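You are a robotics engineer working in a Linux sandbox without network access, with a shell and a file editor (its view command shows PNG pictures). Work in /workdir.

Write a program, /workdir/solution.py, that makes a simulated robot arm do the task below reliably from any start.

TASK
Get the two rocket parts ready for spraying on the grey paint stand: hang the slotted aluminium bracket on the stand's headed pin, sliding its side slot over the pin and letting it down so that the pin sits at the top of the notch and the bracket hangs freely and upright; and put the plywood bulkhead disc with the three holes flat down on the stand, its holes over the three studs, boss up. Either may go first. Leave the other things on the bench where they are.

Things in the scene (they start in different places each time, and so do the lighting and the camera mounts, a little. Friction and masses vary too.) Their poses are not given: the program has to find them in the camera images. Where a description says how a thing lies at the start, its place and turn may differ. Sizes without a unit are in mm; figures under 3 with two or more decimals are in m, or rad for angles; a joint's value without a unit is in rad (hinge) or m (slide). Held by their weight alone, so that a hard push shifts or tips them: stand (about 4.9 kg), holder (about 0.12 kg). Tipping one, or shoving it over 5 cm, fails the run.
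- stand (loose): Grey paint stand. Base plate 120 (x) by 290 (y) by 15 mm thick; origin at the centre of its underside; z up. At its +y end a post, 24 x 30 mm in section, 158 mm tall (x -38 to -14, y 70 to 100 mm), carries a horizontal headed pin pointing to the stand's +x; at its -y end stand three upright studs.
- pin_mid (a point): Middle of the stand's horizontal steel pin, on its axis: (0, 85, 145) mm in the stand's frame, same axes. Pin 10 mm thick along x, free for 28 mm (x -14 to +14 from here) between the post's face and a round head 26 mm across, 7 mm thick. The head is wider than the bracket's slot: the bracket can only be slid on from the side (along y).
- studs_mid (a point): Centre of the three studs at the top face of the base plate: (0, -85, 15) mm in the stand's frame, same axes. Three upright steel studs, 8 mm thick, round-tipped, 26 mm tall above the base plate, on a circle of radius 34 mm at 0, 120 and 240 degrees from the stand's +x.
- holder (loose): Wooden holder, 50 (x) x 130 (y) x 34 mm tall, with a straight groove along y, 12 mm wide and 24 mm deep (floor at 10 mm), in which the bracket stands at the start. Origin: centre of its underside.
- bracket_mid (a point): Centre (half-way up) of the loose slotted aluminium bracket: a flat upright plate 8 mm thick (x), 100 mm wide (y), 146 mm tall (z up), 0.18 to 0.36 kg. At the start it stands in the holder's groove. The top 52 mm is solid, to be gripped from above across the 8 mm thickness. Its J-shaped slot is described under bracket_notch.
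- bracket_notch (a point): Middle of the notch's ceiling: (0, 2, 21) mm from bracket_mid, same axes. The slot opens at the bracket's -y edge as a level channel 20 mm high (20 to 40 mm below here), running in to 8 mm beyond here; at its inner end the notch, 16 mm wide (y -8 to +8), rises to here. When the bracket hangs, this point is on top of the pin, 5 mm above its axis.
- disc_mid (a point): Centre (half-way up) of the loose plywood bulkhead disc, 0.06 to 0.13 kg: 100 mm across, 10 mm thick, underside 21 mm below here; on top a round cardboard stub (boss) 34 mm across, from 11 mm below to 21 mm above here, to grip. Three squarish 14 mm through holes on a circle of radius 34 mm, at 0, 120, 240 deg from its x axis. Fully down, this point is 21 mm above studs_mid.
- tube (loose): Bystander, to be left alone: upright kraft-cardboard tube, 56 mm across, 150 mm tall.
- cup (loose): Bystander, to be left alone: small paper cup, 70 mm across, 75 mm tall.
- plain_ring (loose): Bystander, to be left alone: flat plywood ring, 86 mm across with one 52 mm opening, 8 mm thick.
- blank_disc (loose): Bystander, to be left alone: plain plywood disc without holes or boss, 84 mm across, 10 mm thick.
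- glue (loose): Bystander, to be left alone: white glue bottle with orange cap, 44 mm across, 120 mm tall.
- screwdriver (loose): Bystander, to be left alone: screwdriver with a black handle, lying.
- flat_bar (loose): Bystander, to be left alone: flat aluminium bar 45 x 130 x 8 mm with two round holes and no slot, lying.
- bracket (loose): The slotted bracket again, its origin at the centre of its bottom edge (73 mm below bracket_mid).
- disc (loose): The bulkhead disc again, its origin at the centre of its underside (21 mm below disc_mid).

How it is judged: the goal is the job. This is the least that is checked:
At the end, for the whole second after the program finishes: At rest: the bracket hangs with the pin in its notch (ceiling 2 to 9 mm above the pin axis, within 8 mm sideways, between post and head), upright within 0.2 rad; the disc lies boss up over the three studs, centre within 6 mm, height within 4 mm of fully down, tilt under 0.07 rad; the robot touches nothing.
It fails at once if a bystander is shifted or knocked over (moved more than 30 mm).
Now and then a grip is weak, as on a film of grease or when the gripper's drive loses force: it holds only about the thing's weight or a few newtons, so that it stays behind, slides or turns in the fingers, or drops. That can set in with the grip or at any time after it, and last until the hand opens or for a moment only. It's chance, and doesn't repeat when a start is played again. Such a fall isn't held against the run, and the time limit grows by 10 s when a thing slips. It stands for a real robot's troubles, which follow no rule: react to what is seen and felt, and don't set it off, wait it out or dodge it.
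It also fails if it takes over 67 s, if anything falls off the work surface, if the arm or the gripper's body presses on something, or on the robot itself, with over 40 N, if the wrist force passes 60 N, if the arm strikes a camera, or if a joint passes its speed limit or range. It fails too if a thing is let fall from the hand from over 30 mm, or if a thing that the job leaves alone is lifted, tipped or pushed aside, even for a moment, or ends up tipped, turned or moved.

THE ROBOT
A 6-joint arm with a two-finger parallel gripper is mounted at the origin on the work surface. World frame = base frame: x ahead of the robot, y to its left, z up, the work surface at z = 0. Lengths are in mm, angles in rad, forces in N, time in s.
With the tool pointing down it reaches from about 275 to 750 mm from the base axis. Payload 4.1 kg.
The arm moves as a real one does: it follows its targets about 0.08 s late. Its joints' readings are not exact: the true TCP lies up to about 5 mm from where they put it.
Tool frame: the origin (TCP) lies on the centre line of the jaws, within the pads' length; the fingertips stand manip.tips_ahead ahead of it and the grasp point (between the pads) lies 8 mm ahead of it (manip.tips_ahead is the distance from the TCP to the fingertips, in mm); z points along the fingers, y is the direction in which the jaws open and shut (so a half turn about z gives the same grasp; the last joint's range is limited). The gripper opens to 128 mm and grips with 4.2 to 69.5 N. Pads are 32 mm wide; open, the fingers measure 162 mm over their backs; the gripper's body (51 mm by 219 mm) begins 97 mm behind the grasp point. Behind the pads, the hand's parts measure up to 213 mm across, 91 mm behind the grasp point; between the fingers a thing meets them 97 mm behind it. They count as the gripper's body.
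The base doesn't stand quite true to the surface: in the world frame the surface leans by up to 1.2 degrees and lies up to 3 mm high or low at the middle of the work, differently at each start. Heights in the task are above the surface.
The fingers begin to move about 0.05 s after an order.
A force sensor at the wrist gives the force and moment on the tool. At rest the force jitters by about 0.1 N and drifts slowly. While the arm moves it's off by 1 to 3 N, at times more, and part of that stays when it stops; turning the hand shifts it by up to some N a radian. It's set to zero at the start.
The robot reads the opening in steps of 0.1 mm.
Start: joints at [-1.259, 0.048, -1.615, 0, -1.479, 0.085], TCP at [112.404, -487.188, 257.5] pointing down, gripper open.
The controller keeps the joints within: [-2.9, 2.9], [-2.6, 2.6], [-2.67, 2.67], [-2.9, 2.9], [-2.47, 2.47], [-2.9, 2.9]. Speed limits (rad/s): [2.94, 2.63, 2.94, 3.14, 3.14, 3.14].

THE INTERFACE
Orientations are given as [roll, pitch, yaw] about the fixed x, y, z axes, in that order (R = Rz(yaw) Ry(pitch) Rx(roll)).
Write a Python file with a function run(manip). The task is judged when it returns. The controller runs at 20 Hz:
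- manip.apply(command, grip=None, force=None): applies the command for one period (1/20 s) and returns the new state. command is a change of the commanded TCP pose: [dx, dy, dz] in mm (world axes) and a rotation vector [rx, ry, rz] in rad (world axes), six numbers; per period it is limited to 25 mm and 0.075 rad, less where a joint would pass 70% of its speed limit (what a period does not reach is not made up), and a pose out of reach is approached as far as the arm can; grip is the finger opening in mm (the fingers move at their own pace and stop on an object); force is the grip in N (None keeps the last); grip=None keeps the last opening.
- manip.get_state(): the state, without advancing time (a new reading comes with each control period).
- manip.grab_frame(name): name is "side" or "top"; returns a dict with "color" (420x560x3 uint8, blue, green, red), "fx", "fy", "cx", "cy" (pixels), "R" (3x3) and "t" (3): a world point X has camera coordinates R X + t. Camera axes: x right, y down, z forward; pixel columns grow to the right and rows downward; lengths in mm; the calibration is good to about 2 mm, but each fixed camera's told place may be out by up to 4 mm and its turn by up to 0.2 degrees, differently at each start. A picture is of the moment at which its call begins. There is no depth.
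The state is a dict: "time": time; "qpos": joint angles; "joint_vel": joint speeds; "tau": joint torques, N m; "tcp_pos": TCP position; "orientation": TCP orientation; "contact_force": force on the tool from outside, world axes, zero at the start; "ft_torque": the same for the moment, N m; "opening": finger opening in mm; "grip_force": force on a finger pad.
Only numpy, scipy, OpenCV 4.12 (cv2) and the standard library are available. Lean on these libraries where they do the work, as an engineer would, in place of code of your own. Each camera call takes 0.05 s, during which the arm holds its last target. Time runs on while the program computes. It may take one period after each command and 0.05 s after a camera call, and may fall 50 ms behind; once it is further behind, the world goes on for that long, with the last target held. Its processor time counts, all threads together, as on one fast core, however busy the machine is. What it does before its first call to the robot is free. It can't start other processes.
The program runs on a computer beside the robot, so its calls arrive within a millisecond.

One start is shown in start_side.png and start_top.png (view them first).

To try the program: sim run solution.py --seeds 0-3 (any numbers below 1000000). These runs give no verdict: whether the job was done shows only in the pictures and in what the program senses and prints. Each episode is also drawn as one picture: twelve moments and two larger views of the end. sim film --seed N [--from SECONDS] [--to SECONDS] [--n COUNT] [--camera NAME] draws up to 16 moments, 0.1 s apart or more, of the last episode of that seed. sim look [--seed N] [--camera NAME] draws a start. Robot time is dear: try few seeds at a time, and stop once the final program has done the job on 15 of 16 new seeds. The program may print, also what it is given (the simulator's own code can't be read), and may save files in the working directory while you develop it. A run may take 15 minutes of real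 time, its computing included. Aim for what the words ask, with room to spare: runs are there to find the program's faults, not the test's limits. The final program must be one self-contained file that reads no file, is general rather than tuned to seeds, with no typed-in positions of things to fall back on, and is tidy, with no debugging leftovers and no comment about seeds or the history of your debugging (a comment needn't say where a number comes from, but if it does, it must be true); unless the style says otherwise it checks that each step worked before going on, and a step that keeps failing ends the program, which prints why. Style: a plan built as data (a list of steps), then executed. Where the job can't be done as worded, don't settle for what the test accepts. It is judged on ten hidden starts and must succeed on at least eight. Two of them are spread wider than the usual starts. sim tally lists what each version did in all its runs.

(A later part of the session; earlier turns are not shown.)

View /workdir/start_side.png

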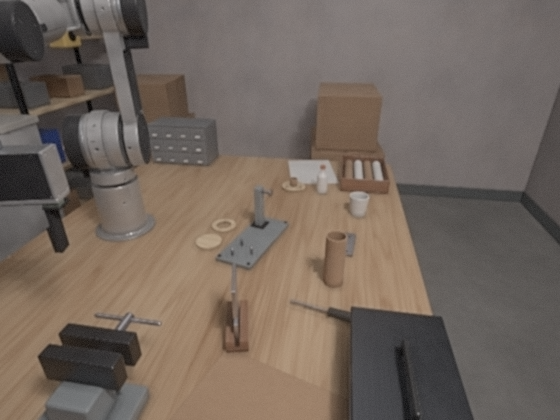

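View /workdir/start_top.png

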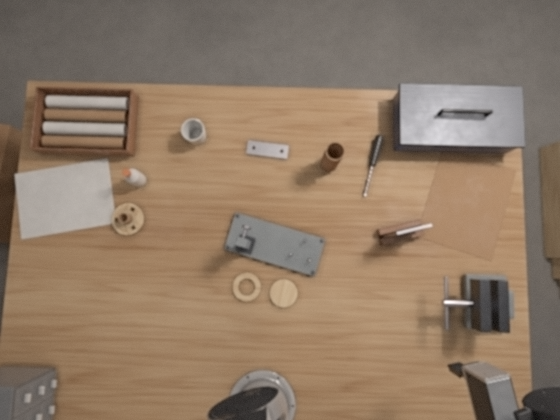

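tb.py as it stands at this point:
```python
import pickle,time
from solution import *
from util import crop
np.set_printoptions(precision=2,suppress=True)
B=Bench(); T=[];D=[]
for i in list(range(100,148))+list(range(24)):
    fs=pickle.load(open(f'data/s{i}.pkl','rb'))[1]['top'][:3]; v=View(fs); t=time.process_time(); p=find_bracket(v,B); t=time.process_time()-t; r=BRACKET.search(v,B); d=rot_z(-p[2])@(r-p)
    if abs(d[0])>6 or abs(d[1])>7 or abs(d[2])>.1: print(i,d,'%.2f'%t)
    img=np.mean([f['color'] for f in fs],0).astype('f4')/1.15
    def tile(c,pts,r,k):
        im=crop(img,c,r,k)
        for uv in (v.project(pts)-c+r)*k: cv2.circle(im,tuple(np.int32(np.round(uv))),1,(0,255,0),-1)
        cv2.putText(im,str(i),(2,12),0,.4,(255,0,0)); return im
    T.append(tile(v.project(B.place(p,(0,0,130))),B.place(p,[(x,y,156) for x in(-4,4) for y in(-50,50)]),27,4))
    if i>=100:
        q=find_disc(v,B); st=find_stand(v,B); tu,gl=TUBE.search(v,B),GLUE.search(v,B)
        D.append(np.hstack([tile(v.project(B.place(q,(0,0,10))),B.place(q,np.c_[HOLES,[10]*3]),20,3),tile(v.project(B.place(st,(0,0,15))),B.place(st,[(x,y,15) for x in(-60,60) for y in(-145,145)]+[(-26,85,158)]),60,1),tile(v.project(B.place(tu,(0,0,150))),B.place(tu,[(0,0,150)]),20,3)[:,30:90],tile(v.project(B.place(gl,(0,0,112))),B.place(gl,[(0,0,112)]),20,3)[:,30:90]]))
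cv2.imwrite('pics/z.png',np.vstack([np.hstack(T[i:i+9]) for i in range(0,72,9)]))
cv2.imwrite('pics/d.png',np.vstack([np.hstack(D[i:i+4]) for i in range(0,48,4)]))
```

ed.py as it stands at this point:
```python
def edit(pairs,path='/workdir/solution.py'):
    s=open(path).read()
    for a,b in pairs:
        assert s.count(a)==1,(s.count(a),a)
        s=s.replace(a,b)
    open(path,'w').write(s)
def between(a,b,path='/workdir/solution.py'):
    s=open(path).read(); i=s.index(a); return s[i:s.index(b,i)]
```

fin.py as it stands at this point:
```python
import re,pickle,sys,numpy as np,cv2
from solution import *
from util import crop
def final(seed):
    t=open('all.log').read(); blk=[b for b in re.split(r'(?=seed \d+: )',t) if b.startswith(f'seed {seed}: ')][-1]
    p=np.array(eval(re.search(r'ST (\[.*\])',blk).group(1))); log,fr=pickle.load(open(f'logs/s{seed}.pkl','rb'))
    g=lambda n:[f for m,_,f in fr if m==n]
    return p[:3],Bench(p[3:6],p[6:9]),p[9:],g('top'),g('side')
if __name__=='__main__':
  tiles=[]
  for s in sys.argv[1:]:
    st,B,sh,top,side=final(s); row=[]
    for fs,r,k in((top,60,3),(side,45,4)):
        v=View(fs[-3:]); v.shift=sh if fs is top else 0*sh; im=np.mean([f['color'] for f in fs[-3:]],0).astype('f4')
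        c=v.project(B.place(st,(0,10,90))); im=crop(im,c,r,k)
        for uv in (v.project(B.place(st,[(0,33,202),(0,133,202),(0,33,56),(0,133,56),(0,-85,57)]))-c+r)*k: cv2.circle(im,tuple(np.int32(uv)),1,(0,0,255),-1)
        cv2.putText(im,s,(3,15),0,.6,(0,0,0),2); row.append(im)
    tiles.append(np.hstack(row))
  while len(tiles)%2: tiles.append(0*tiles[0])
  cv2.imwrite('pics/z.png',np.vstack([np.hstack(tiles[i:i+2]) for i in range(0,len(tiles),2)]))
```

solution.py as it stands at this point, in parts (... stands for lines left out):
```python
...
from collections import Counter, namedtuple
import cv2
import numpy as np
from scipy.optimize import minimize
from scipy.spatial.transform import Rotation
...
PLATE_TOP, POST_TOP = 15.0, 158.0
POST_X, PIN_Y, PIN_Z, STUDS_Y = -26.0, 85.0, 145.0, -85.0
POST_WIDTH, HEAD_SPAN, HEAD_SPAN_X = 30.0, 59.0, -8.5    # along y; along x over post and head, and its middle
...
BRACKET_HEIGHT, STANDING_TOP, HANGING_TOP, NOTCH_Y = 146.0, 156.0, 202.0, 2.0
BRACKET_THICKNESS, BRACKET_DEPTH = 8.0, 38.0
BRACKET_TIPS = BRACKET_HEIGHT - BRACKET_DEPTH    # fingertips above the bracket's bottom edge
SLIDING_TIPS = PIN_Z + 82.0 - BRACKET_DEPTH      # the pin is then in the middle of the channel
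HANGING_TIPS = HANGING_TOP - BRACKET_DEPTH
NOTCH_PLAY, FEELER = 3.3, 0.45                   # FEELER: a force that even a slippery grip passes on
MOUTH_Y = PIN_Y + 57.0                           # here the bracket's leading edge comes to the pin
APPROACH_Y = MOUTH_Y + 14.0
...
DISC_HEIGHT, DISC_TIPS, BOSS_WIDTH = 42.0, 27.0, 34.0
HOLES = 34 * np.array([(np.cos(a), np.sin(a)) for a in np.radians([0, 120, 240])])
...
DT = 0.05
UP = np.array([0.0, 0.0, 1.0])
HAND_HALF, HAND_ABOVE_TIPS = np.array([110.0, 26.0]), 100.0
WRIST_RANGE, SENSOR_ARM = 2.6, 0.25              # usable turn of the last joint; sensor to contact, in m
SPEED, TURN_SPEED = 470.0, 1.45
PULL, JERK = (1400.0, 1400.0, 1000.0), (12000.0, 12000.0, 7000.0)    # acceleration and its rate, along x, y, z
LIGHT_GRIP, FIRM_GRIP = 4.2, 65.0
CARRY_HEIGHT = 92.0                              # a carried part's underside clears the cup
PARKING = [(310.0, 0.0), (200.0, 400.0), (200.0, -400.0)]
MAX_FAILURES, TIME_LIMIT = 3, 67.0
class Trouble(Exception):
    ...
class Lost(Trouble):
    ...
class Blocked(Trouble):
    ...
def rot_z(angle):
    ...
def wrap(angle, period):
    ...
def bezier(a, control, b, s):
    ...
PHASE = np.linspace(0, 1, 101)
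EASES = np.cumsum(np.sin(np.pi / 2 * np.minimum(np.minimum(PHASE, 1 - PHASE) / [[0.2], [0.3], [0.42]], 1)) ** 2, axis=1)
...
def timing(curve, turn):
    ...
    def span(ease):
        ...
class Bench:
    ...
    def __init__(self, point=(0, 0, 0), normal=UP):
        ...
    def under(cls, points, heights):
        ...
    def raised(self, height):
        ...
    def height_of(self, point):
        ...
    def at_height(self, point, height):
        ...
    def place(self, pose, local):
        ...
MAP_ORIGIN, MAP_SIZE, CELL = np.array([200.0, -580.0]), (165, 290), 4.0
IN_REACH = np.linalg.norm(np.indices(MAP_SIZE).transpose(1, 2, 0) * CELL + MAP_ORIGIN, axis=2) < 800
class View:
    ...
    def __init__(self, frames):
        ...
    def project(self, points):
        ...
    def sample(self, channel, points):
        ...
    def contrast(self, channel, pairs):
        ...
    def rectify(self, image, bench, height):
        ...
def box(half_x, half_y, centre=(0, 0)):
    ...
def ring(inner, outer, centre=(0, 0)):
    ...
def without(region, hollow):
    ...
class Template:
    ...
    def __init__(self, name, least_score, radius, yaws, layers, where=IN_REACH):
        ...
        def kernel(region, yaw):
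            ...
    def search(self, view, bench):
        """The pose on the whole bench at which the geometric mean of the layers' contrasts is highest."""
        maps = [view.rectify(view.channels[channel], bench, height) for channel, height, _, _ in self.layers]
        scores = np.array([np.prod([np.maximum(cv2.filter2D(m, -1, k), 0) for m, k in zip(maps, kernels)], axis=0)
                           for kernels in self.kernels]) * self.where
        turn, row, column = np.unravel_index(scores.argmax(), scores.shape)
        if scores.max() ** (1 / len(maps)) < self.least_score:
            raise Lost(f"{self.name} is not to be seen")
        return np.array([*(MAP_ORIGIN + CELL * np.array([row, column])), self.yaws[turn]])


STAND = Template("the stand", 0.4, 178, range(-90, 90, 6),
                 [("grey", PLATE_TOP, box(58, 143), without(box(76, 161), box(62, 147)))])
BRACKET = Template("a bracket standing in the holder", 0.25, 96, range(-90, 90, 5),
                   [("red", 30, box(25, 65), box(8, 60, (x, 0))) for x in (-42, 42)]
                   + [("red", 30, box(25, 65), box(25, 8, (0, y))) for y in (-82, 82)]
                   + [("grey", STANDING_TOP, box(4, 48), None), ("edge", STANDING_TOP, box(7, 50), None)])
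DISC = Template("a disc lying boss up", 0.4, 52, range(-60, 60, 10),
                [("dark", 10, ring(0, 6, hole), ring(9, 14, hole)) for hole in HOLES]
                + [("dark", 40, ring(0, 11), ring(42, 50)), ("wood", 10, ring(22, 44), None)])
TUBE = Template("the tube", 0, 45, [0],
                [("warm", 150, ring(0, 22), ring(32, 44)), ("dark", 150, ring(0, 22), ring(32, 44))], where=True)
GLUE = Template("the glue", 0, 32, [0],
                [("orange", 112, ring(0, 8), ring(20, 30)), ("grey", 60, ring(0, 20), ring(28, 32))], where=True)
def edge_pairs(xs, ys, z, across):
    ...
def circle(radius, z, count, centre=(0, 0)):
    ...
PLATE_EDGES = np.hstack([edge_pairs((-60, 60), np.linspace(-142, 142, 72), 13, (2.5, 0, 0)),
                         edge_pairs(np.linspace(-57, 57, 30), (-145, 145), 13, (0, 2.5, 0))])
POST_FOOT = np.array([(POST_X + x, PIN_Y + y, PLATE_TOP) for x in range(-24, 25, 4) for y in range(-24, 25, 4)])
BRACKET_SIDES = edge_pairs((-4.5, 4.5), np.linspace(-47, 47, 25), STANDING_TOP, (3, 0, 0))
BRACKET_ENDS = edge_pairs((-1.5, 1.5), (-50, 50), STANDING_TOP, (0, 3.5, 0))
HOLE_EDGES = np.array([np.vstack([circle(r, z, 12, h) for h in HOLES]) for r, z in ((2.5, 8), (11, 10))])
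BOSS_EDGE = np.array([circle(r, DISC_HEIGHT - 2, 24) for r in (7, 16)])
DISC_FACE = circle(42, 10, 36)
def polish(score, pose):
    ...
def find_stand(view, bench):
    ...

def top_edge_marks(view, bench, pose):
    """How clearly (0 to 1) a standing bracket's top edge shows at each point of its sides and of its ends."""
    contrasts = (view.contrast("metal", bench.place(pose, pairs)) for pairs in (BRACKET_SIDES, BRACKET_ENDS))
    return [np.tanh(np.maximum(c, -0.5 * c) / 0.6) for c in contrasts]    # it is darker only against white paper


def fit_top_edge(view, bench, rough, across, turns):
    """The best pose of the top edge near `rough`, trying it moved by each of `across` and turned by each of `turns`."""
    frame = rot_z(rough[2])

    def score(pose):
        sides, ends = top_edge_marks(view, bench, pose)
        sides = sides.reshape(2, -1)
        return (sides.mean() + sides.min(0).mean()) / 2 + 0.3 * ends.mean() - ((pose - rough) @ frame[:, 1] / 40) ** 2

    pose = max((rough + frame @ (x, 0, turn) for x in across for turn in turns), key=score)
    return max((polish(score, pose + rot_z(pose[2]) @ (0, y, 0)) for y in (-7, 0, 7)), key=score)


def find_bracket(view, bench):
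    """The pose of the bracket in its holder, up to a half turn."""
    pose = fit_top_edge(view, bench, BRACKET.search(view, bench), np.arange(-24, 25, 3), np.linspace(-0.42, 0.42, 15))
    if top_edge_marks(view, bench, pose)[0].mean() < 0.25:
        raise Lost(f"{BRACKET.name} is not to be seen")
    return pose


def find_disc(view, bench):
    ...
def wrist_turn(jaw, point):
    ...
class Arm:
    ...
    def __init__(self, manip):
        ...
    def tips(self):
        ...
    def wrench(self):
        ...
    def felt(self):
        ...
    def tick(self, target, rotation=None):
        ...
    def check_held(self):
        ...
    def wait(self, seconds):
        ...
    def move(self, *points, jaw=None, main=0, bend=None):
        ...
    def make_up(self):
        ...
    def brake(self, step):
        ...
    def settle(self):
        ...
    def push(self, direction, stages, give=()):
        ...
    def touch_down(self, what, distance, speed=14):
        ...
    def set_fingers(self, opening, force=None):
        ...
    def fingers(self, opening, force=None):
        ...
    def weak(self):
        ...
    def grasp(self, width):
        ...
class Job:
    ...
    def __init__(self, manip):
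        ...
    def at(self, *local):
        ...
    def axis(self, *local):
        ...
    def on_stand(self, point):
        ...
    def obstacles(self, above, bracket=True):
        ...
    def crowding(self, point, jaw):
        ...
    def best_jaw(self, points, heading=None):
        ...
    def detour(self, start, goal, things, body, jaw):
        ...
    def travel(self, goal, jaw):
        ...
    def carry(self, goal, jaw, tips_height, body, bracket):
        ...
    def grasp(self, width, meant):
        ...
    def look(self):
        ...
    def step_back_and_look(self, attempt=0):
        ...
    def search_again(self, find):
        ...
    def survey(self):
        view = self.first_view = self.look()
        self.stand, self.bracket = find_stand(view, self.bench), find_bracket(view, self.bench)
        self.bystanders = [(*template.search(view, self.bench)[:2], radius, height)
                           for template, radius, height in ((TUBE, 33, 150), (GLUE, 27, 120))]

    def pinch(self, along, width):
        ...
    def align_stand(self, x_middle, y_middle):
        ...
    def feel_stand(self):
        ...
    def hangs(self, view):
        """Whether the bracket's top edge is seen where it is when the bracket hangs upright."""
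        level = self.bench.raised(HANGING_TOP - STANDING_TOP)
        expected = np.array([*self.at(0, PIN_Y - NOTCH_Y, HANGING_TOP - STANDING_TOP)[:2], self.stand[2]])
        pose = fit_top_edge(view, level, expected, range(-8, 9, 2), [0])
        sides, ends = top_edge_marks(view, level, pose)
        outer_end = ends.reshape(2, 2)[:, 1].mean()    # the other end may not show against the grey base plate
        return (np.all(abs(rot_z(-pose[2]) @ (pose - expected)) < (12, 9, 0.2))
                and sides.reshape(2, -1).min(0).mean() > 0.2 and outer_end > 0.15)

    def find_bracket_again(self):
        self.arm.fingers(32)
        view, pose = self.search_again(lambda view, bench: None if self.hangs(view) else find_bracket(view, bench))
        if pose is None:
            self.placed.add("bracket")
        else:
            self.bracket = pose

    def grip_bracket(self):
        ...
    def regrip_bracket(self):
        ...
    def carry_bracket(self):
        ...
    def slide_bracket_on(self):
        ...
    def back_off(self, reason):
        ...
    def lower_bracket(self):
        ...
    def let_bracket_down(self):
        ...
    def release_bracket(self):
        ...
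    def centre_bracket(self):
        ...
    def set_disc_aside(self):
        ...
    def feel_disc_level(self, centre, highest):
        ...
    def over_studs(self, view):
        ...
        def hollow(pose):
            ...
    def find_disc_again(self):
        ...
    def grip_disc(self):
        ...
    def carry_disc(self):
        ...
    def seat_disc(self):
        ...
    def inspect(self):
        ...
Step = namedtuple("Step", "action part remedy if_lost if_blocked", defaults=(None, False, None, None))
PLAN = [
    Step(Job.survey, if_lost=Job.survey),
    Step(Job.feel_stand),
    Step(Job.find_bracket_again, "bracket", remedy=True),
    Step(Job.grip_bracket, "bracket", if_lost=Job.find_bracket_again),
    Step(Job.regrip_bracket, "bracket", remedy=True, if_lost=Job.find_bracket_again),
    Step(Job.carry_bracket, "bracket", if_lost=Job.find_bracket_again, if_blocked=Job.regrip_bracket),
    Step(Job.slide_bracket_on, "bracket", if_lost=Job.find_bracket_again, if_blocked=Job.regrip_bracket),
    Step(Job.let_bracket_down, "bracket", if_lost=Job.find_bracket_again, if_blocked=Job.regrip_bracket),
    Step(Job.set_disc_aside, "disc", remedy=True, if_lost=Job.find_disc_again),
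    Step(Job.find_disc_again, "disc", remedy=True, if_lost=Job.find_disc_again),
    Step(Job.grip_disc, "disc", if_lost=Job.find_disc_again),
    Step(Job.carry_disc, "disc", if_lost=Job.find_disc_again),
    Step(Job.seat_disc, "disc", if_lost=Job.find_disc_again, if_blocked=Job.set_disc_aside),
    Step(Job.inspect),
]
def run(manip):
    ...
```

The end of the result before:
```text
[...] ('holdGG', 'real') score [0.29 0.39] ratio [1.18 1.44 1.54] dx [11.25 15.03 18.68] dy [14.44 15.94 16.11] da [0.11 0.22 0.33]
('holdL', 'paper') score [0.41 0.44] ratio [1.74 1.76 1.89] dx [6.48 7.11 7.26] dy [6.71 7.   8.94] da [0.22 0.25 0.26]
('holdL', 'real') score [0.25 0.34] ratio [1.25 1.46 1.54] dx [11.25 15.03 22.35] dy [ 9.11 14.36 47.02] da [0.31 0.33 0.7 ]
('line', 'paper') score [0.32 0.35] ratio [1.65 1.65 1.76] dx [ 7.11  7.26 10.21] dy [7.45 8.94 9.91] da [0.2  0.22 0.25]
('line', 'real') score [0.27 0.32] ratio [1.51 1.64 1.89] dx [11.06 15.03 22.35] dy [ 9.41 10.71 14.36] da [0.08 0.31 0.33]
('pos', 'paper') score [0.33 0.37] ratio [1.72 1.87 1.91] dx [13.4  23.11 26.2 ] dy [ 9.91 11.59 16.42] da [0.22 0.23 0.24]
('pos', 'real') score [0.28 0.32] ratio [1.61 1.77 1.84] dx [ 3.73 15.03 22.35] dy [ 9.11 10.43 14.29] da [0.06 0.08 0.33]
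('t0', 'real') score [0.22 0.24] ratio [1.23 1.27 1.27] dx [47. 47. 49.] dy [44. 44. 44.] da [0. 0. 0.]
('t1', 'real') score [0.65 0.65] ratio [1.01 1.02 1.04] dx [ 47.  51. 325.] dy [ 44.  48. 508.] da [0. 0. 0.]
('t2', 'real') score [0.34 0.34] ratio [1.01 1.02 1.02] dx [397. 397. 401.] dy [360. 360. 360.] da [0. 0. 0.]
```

```bash
cd /workdir; sed -i 's/in the holder", 0.25, 96/in the holder", 0.15, 96/' solution.py; python3 tb.py
```

View /workdir/pics/z.png

View /workdir/pics/d.png

```text
105 [-11.25   5.42  -0.22] 0.61
112 [-1.92 10.43 -0.08] 0.64
116 [-3.06  9.4  -0.05] 0.65
122 [-2.53 -9.42 -0.03] 0.61
129 [1.   7.09 0.02] 0.71
130 [ -6.16 -12.53  -0.02] 0.70
135 [-13.08  -5.4    0.26] 0.69
139 [20.76 -3.61 -0.03] 0.61
143 [-15.03   9.11  -0.33] 0.70
146 [-0.86 -7.99  0.01] 0.71
4 [-1.31 -8.37  0.01] 0.67
5 [-0.93 -8.91  0.01] 0.67
8 [ 0.64 -8.32 -0.04] 0.64
9 [-0.53 -7.6  -0.02] 0.66
15 [ 1.2   7.13 -0.02] 0.69
16 [ 0.48 -8.26  0.03] 0.68
17 [-1.37 -7.85  0.02] 0.66
22 [-6.48 -0.48  0.11] 0.69
```

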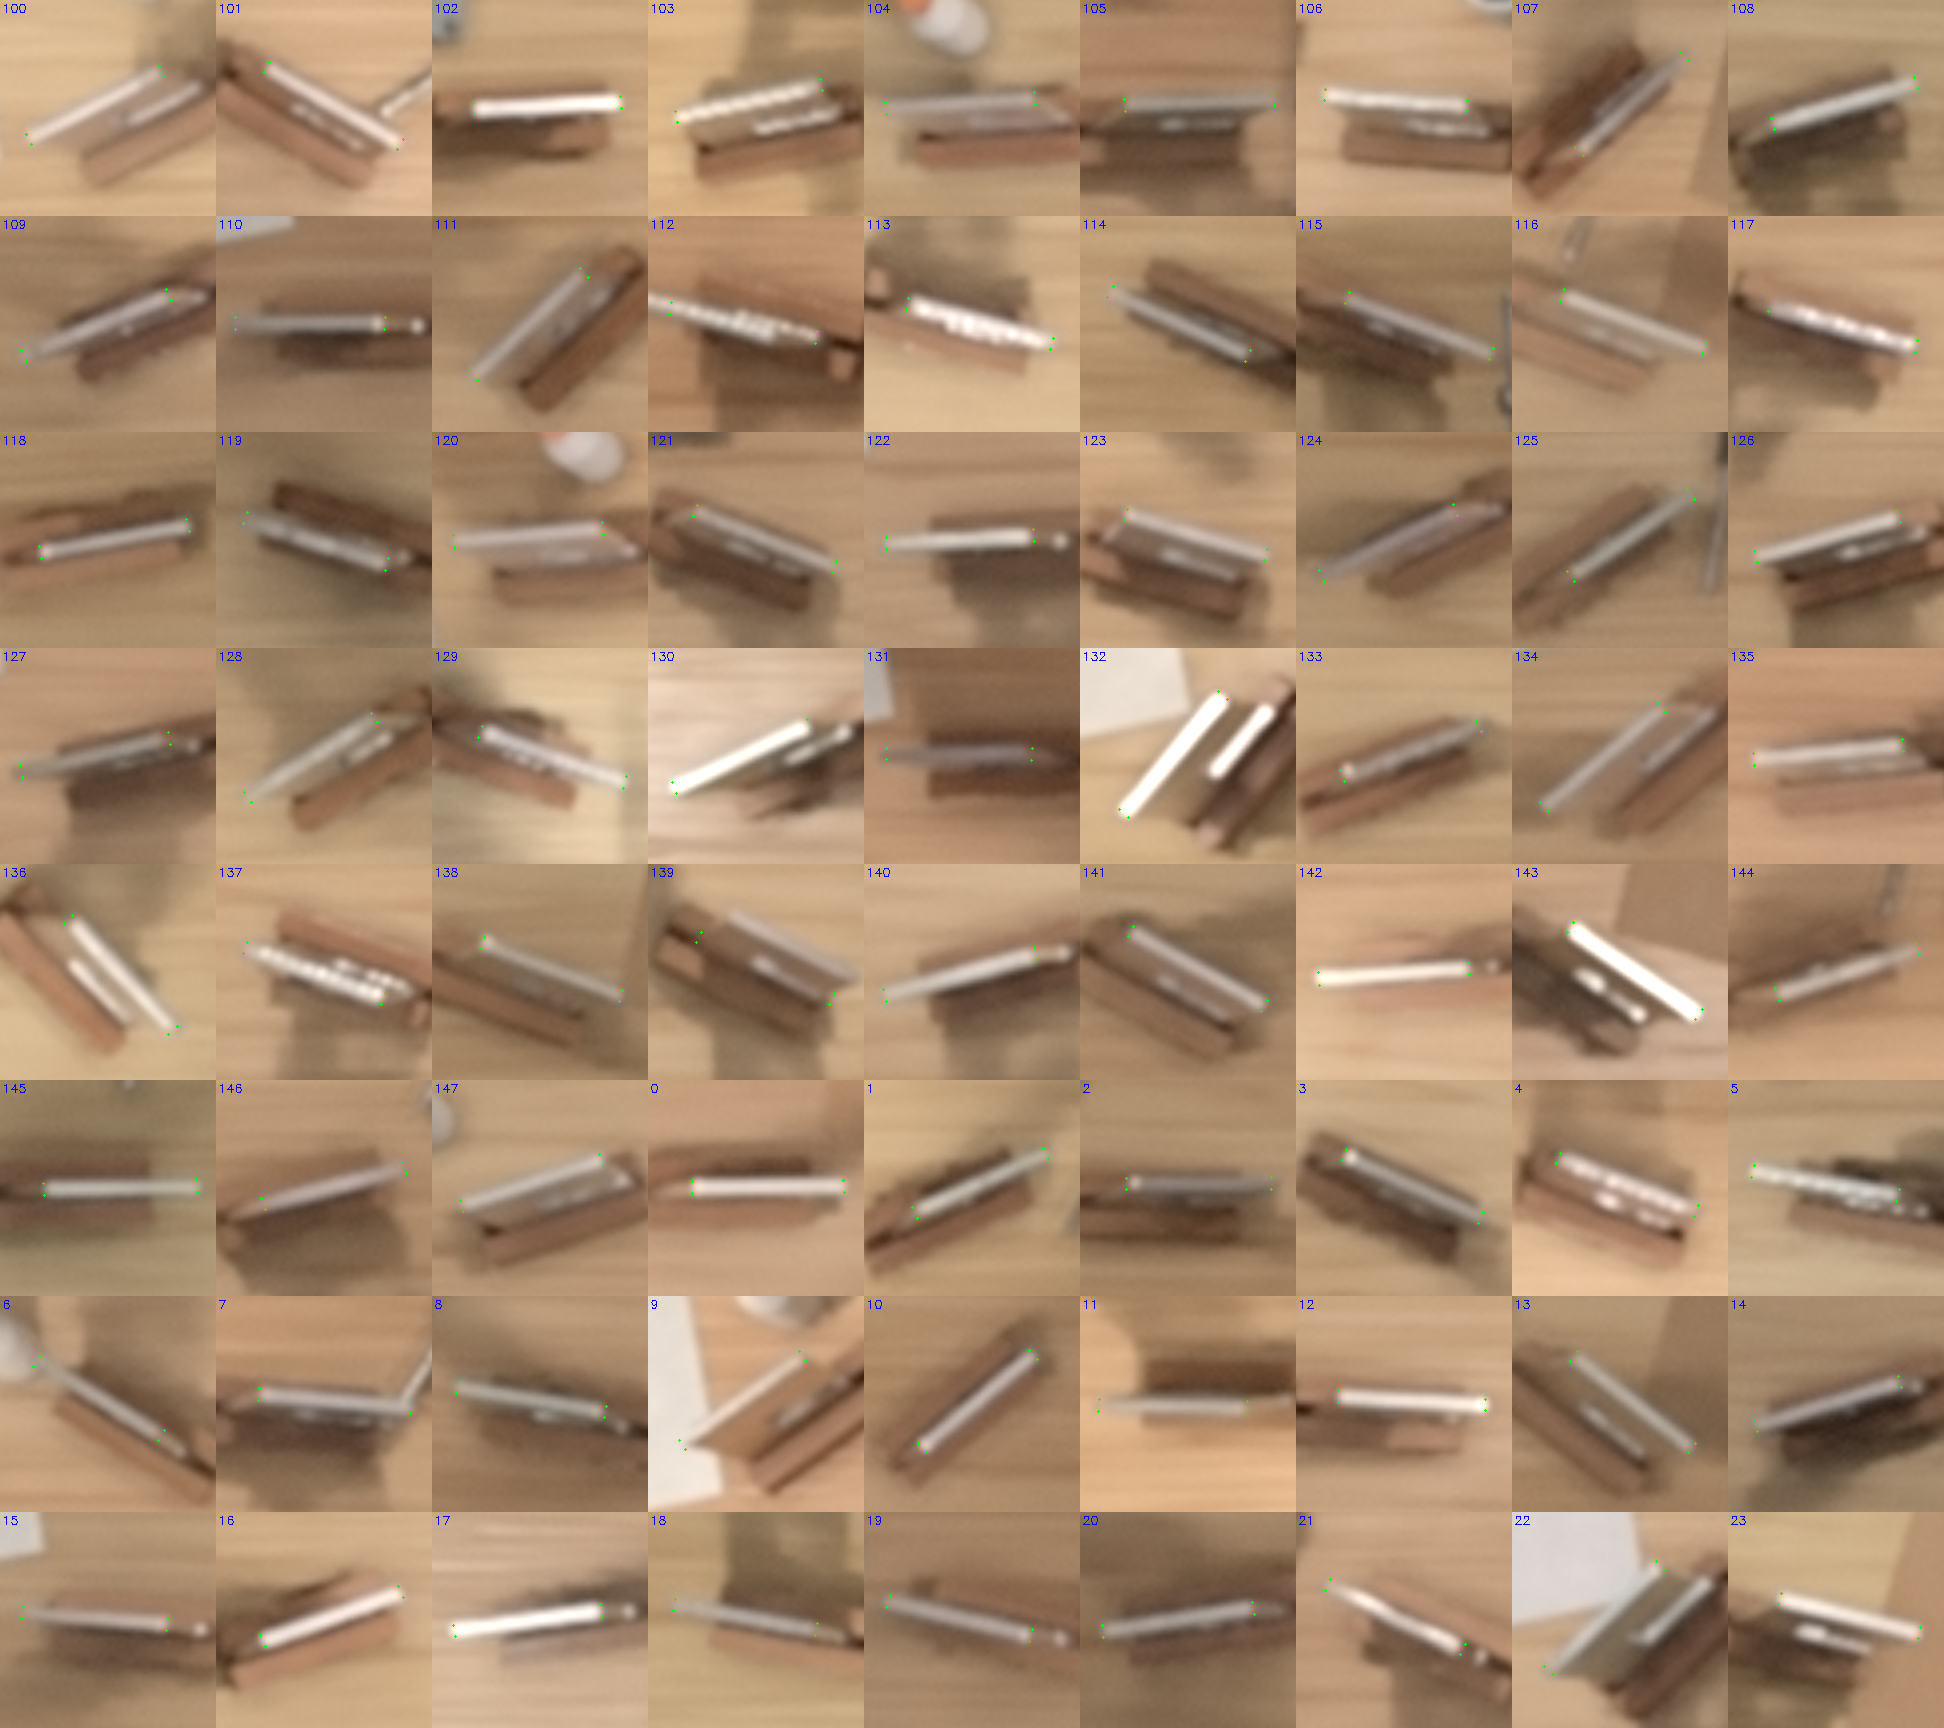

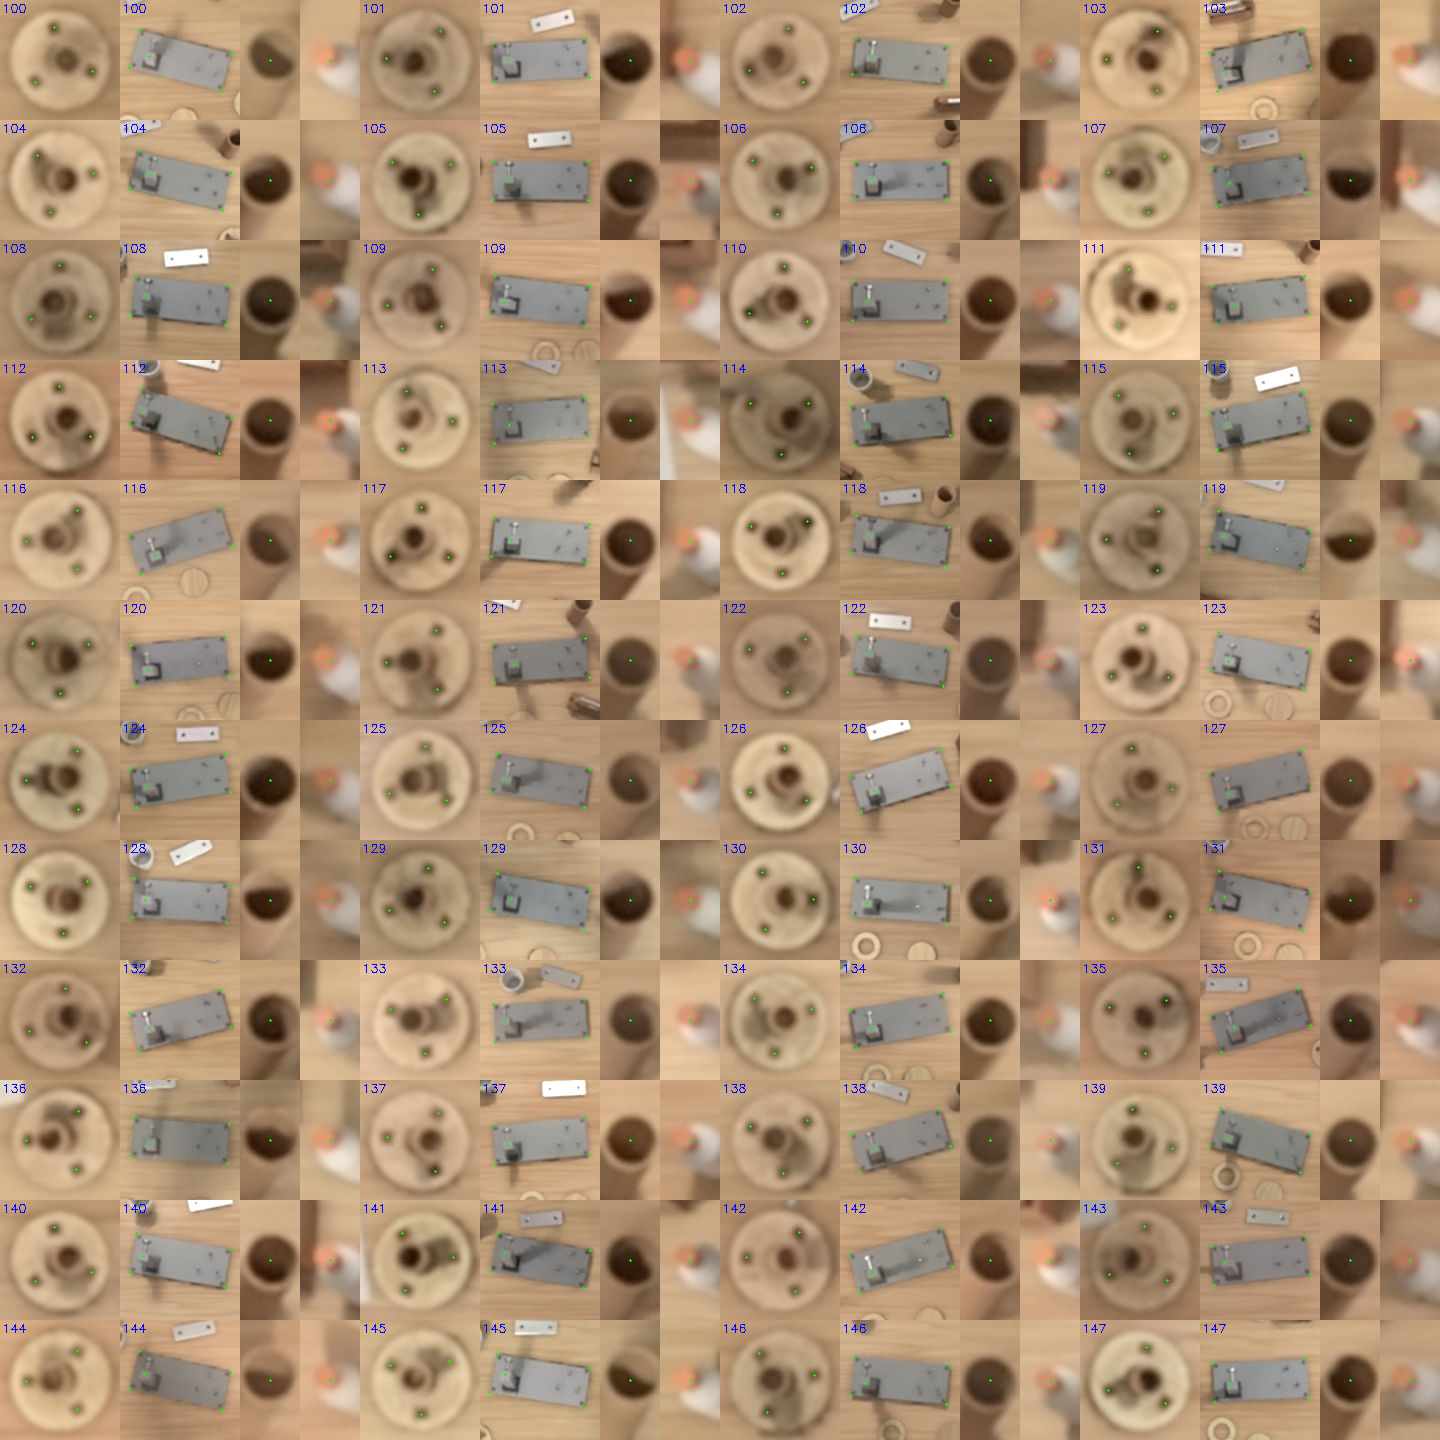

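```bash
cd /workdir; python3 - <<'E'
from ed import *
edit([
('''[("grey", STANDING_TOP, box(4, 48), None), ("edge", STANDING_TOP, box(7, 50), None)])''','''2 * [("grey", STANDING_TOP, box(4, 48), None), ("edge", STANDING_TOP, box(7, 50), None)])'''),
(between('''    contrasts = (view.contrast("metal"''',"\n\n\ndef fit_top"),'''    def marks(pairs):
        points = bench.place(pose, pairs)
        contrast = view.contrast("metal", points)    # negative against white paper
        return np.tanh(np.maximum(contrast, -0.5 * contrast) / 0.6) * np.clip(view.sample("grey", points[0]) / 0.3, 0, 1)

    return marks(BRACKET_SIDES).reshape(2, -1), marks(BRACKET_ENDS).reshape(2, 2)'''),
(between("    frame = rot_z(rough[2])\n","\n\n\ndef find_bracket"),'''    def score(pose):
        sides, ends = top_edge_marks(view, bench, pose)
        return (sides.mean() + sides.min(0).mean()) / 2 + 0.4 * ends.mean() - np.sum((pose - rough)[:2] ** 2) / 60 ** 2

    def best(pose, moves):
        return max((pose + rot_z(pose[2]) @ move for move in moves), key=score)

    pose = polish(score, best(rough, [(x, 0, turn) for x in across for turn in turns]))
    return polish(score, best(pose, [(0, y, 0) for y in range(-26, 27, 2)]))'''),
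("ends.reshape(2, 2)[:, 1]","ends[:, 1]"),("sides.reshape(2, -1).min(0).mean() > 0.2","sides.min(0).mean() > 0.2"),
("find_stand(view, self.bench), find_bracket(view, self.bench)","find_stand(view, self.bench), BRACKET.search(view, self.bench)"),
])
E
python3 tb.py; cat > ex3.py <<'E'
import pickle
from solution import *
np.set_printoptions(precision=2,suppress=True,linewidth=200)
B=Bench(); R=[];M=[]
for i,fs,p,pf in pickle.load(open('V.pkl','rb')):
    v=View(fs); q=find_bracket(v,B); M.append(top_edge_marks(v,B,q)[0].mean())
    try: w=rot_z(-q[2])@(find_bracket(View(pf),B)-q)
    except Lost: w=np.ones(3)*99
    d=rot_z(-q[2])@(p-q)
    if np.any(abs(d)>(1,2.5,.02)): print('changed',i,d)
    if np.any(abs(w)>(3,6,.06)): print('paper',i,w)
print(np.sort(M)[:4])
E
python3 ex3.py;python3 - <<'E'
from fin import *
class M:
    tips_ahead=19
    def get_state(s): return pickle.load(open('data/s0.pkl','rb'))[0]
for s in (4,5,6,7,8,9,10,11,12,16,17,19,20,21,22,23,105,107):
    st,B,sh,top,side=final(s); j=Job(M()); j.stand,j.bench=st,B; r=[]
    for fs in(top[-3:],top[:3]):
        v=View(fs); v.shift=sh; r+=[int(j.hangs(v))]
    v=View(top[-3:])
    try: find_bracket(v,B); r+=['FALSE']
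    except Lost: pass
    print(s,r,end='; ')
E
```

View /workdir/pics/z.png

```text
105 [-7.06  5.37 -0.14] 0.92
109 [ 0.49 -7.18  0.02] 0.92
112 [-1.95 11.5  -0.08] 0.91
127 [-0.8  -8.42  0.03] 0.88
129 [0.95 7.56 0.02] 0.85
130 [ -2.58 -14.96  -0.02] 0.85
142 [ 1.4  -7.1   0.03] 0.94
143 [-14.78   9.2   -0.33] 0.93
5 [-0.92 -9.25  0.01] 0.85
9 [-0.55 -8.54 -0.02] 0.90
21 [-1.73 -7.69  0.03] 0.86
paper 100 [-3.26 -4.67  0.1 ]
paper 103 [-19.44  -4.7   -0.05]
paper 130 [-8.93 -1.11 -0.22]
changed 131 [ 1.16 -2.45 -0.05]
changed 139 [-22.47   7.9    0.03]
paper 139 [-19.86   4.97  -0.03]
paper 9 [-1.19 -4.59  0.07]
[0.49 0.5  0.53 0.55]
4 [1, 0, 'FALSE']; 5 [1, 0]; 6 [1, 0]; 7 [1, 0, 'FALSE']; 8 [1, 0, 'FALSE']; 9 [1, 0, 'FALSE']; 10 [1, 0, 'FALSE']; 11 [1, 0]; 12 [1, 0, 'FALSE']; 16 [1, 0]; 17 [1, 0]; 19 [1, 0]; 20 [1, 0]; 21 [1, 0, 'FALSE']; 22 [1, 0]; 23 [1, 0, 'FALSE']; 105 [1, 0]; 107 [1, 0];
```

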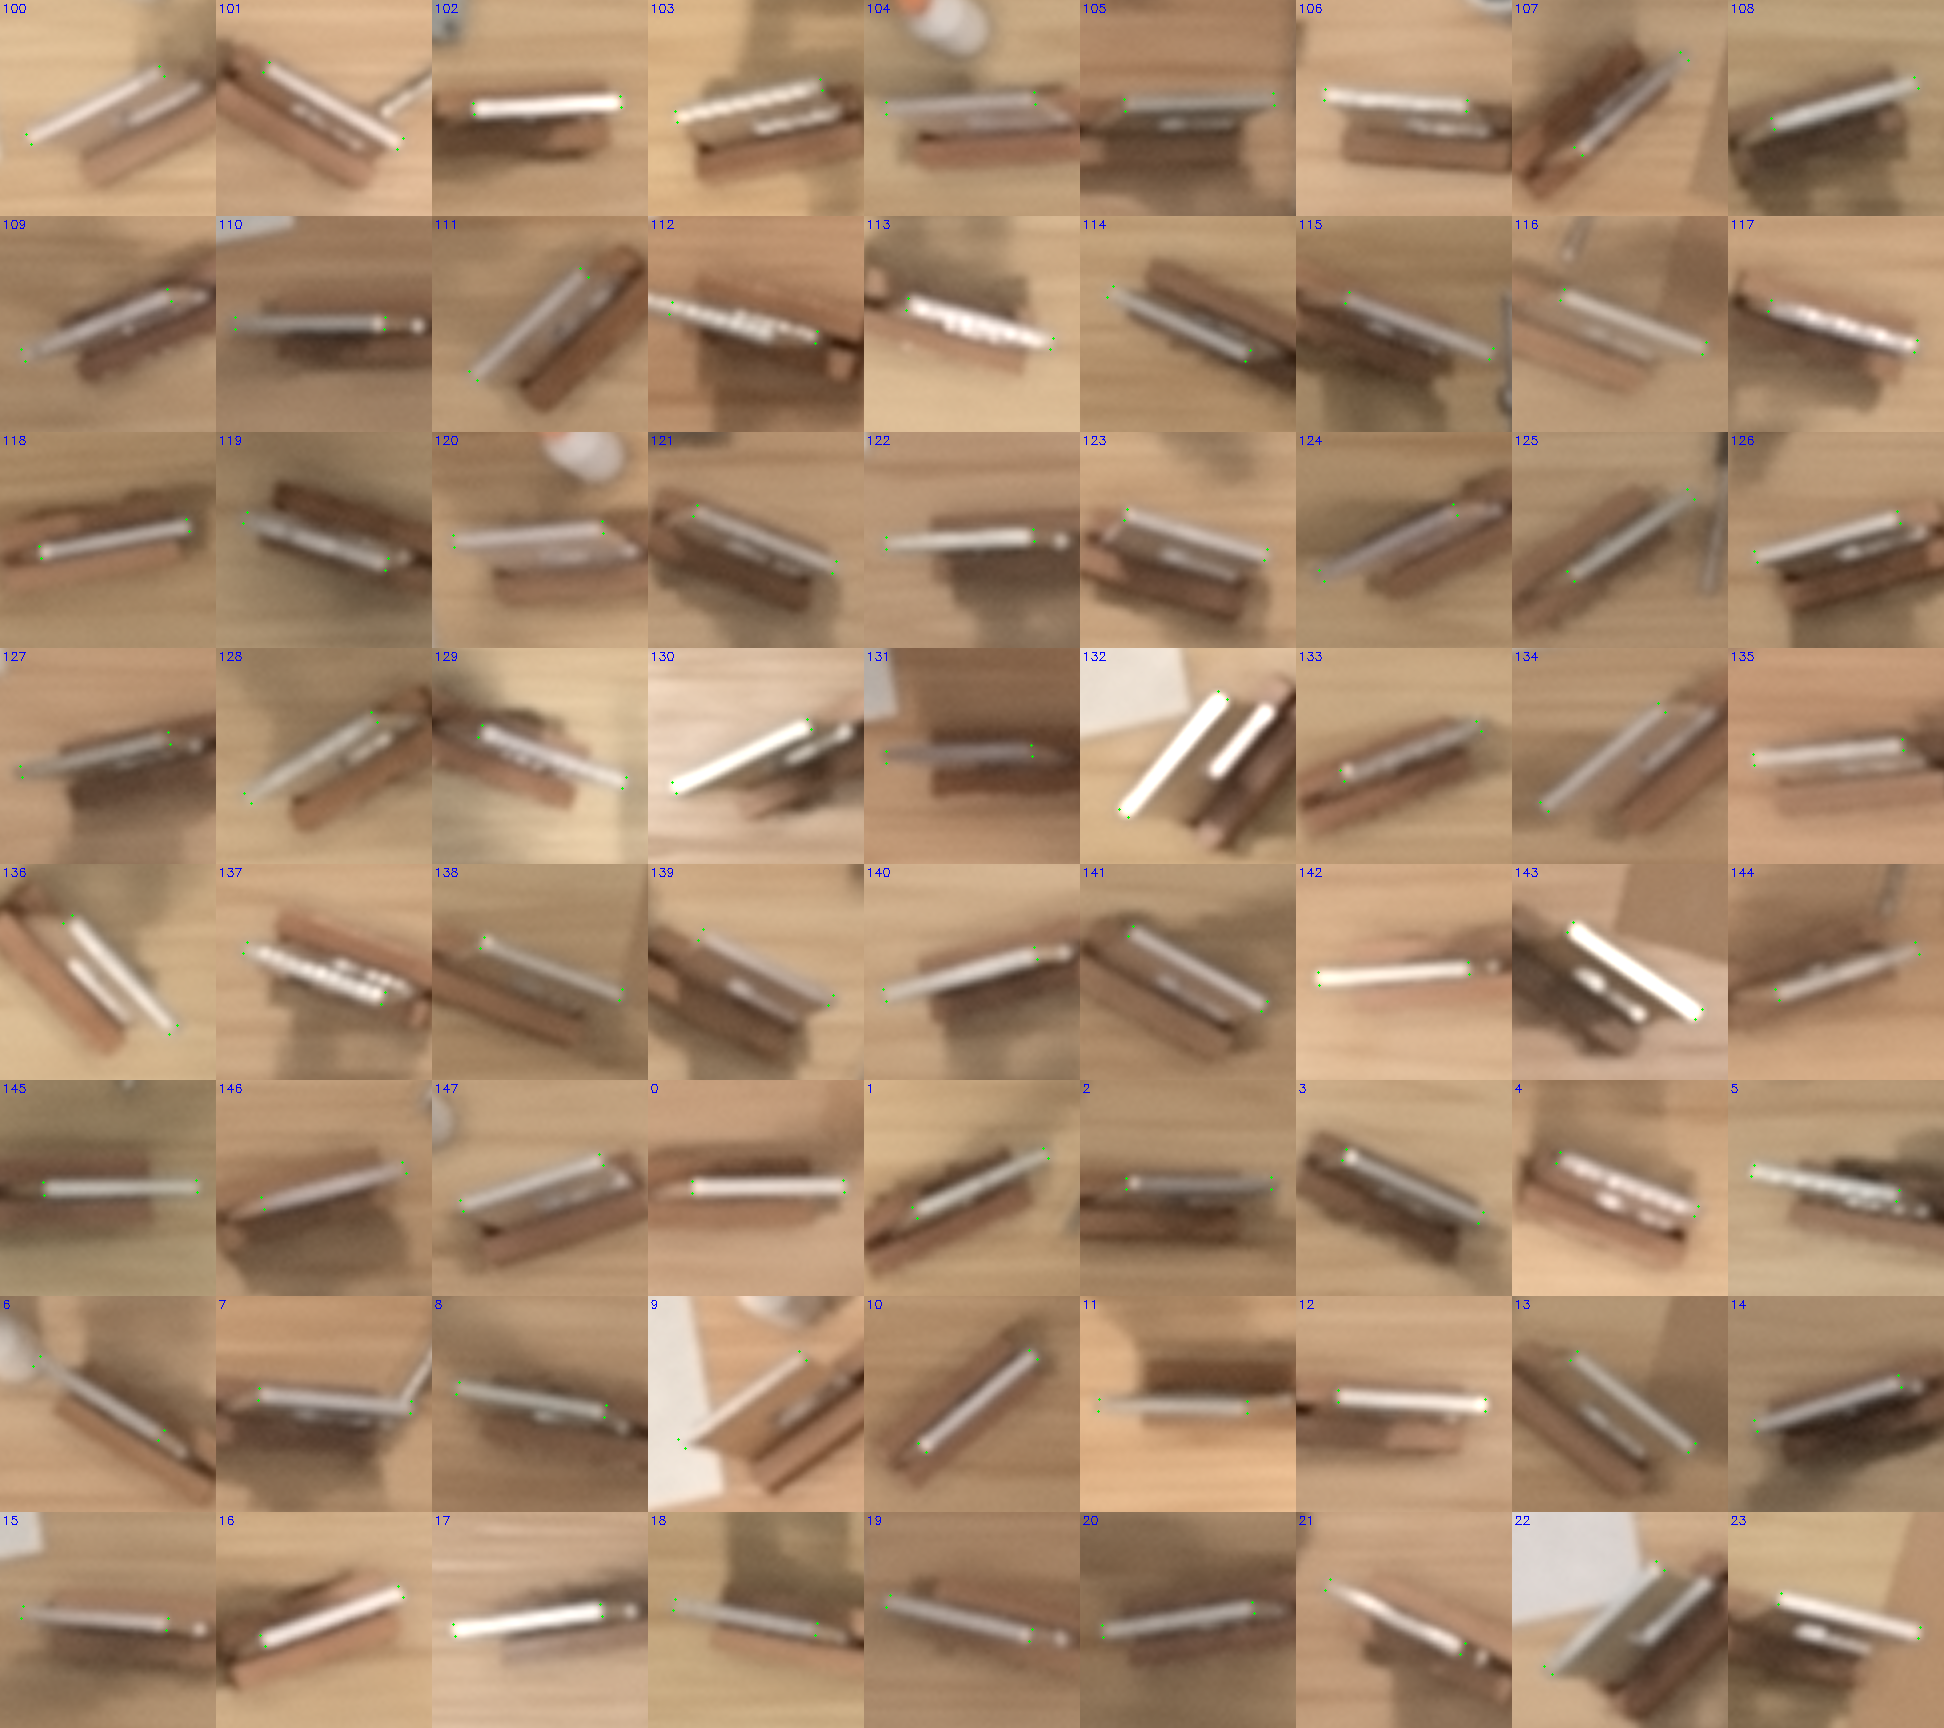

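```bash
cd /workdir; python3 - <<'E'
from ed import *
edit([
(between("    def best(pose, moves):","\n\n\ndef find_bracket"),'''    pose = max((rough + rot_z(rough[2]) @ (x, 0, turn) for x in across for turn in turns), key=score)
    return max((polish(score, pose + rot_z(pose[2]) @ (0, y, 0)) for y in (-22, -8, 8, 22)), key=score)'''),
("np.arange(-24, 25, 3), np.linspace(-0.42, 0.42, 15))","range(-21, 22, 3), np.linspace(-0.36, 0.36, 13))"),
("""        else:
            self.bracket = pose
""","""        elif np.linalg.norm(pose[:2] - self.bracket[:2]) < 30:
            self.bracket = pose
        else:
            raise Trouble("the bracket is neither in the holder nor on the pin, and can't be taken up from the bench")
"""),
])
E
python3 tb.py|wc -l; python3 ex3.py; python3 -c "
import cv2;im=cv2.imread('pics/z.png');cv2.imwrite('pics/z.png',im[:1080,:1296])"; awk 'length>120{print FNR": "$0}' solution.py
```

View /workdir/pics/z.png

```text
11
paper 103 [-19.01  -4.58  -0.06]
paper 130 [-8.96 -1.37 -0.22]
changed 131 [ 1.08 -2.26 -0.05]
changed 139 [-22.45   7.99   0.03]
paper 139 [-20.01   5.07  -0.04]
paper 147 [99. 99. 99.]
paper 4 [-6.85  1.84 -0.14]
paper 9 [-1.12 -4.22  0.07]
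[0.49 0.51 0.53 0.55]
281:         return np.tanh(np.maximum(contrast, -0.5 * contrast) / 0.6) * np.clip(view.sample("grey", points[0]) / 0.3, 0, 1)
```

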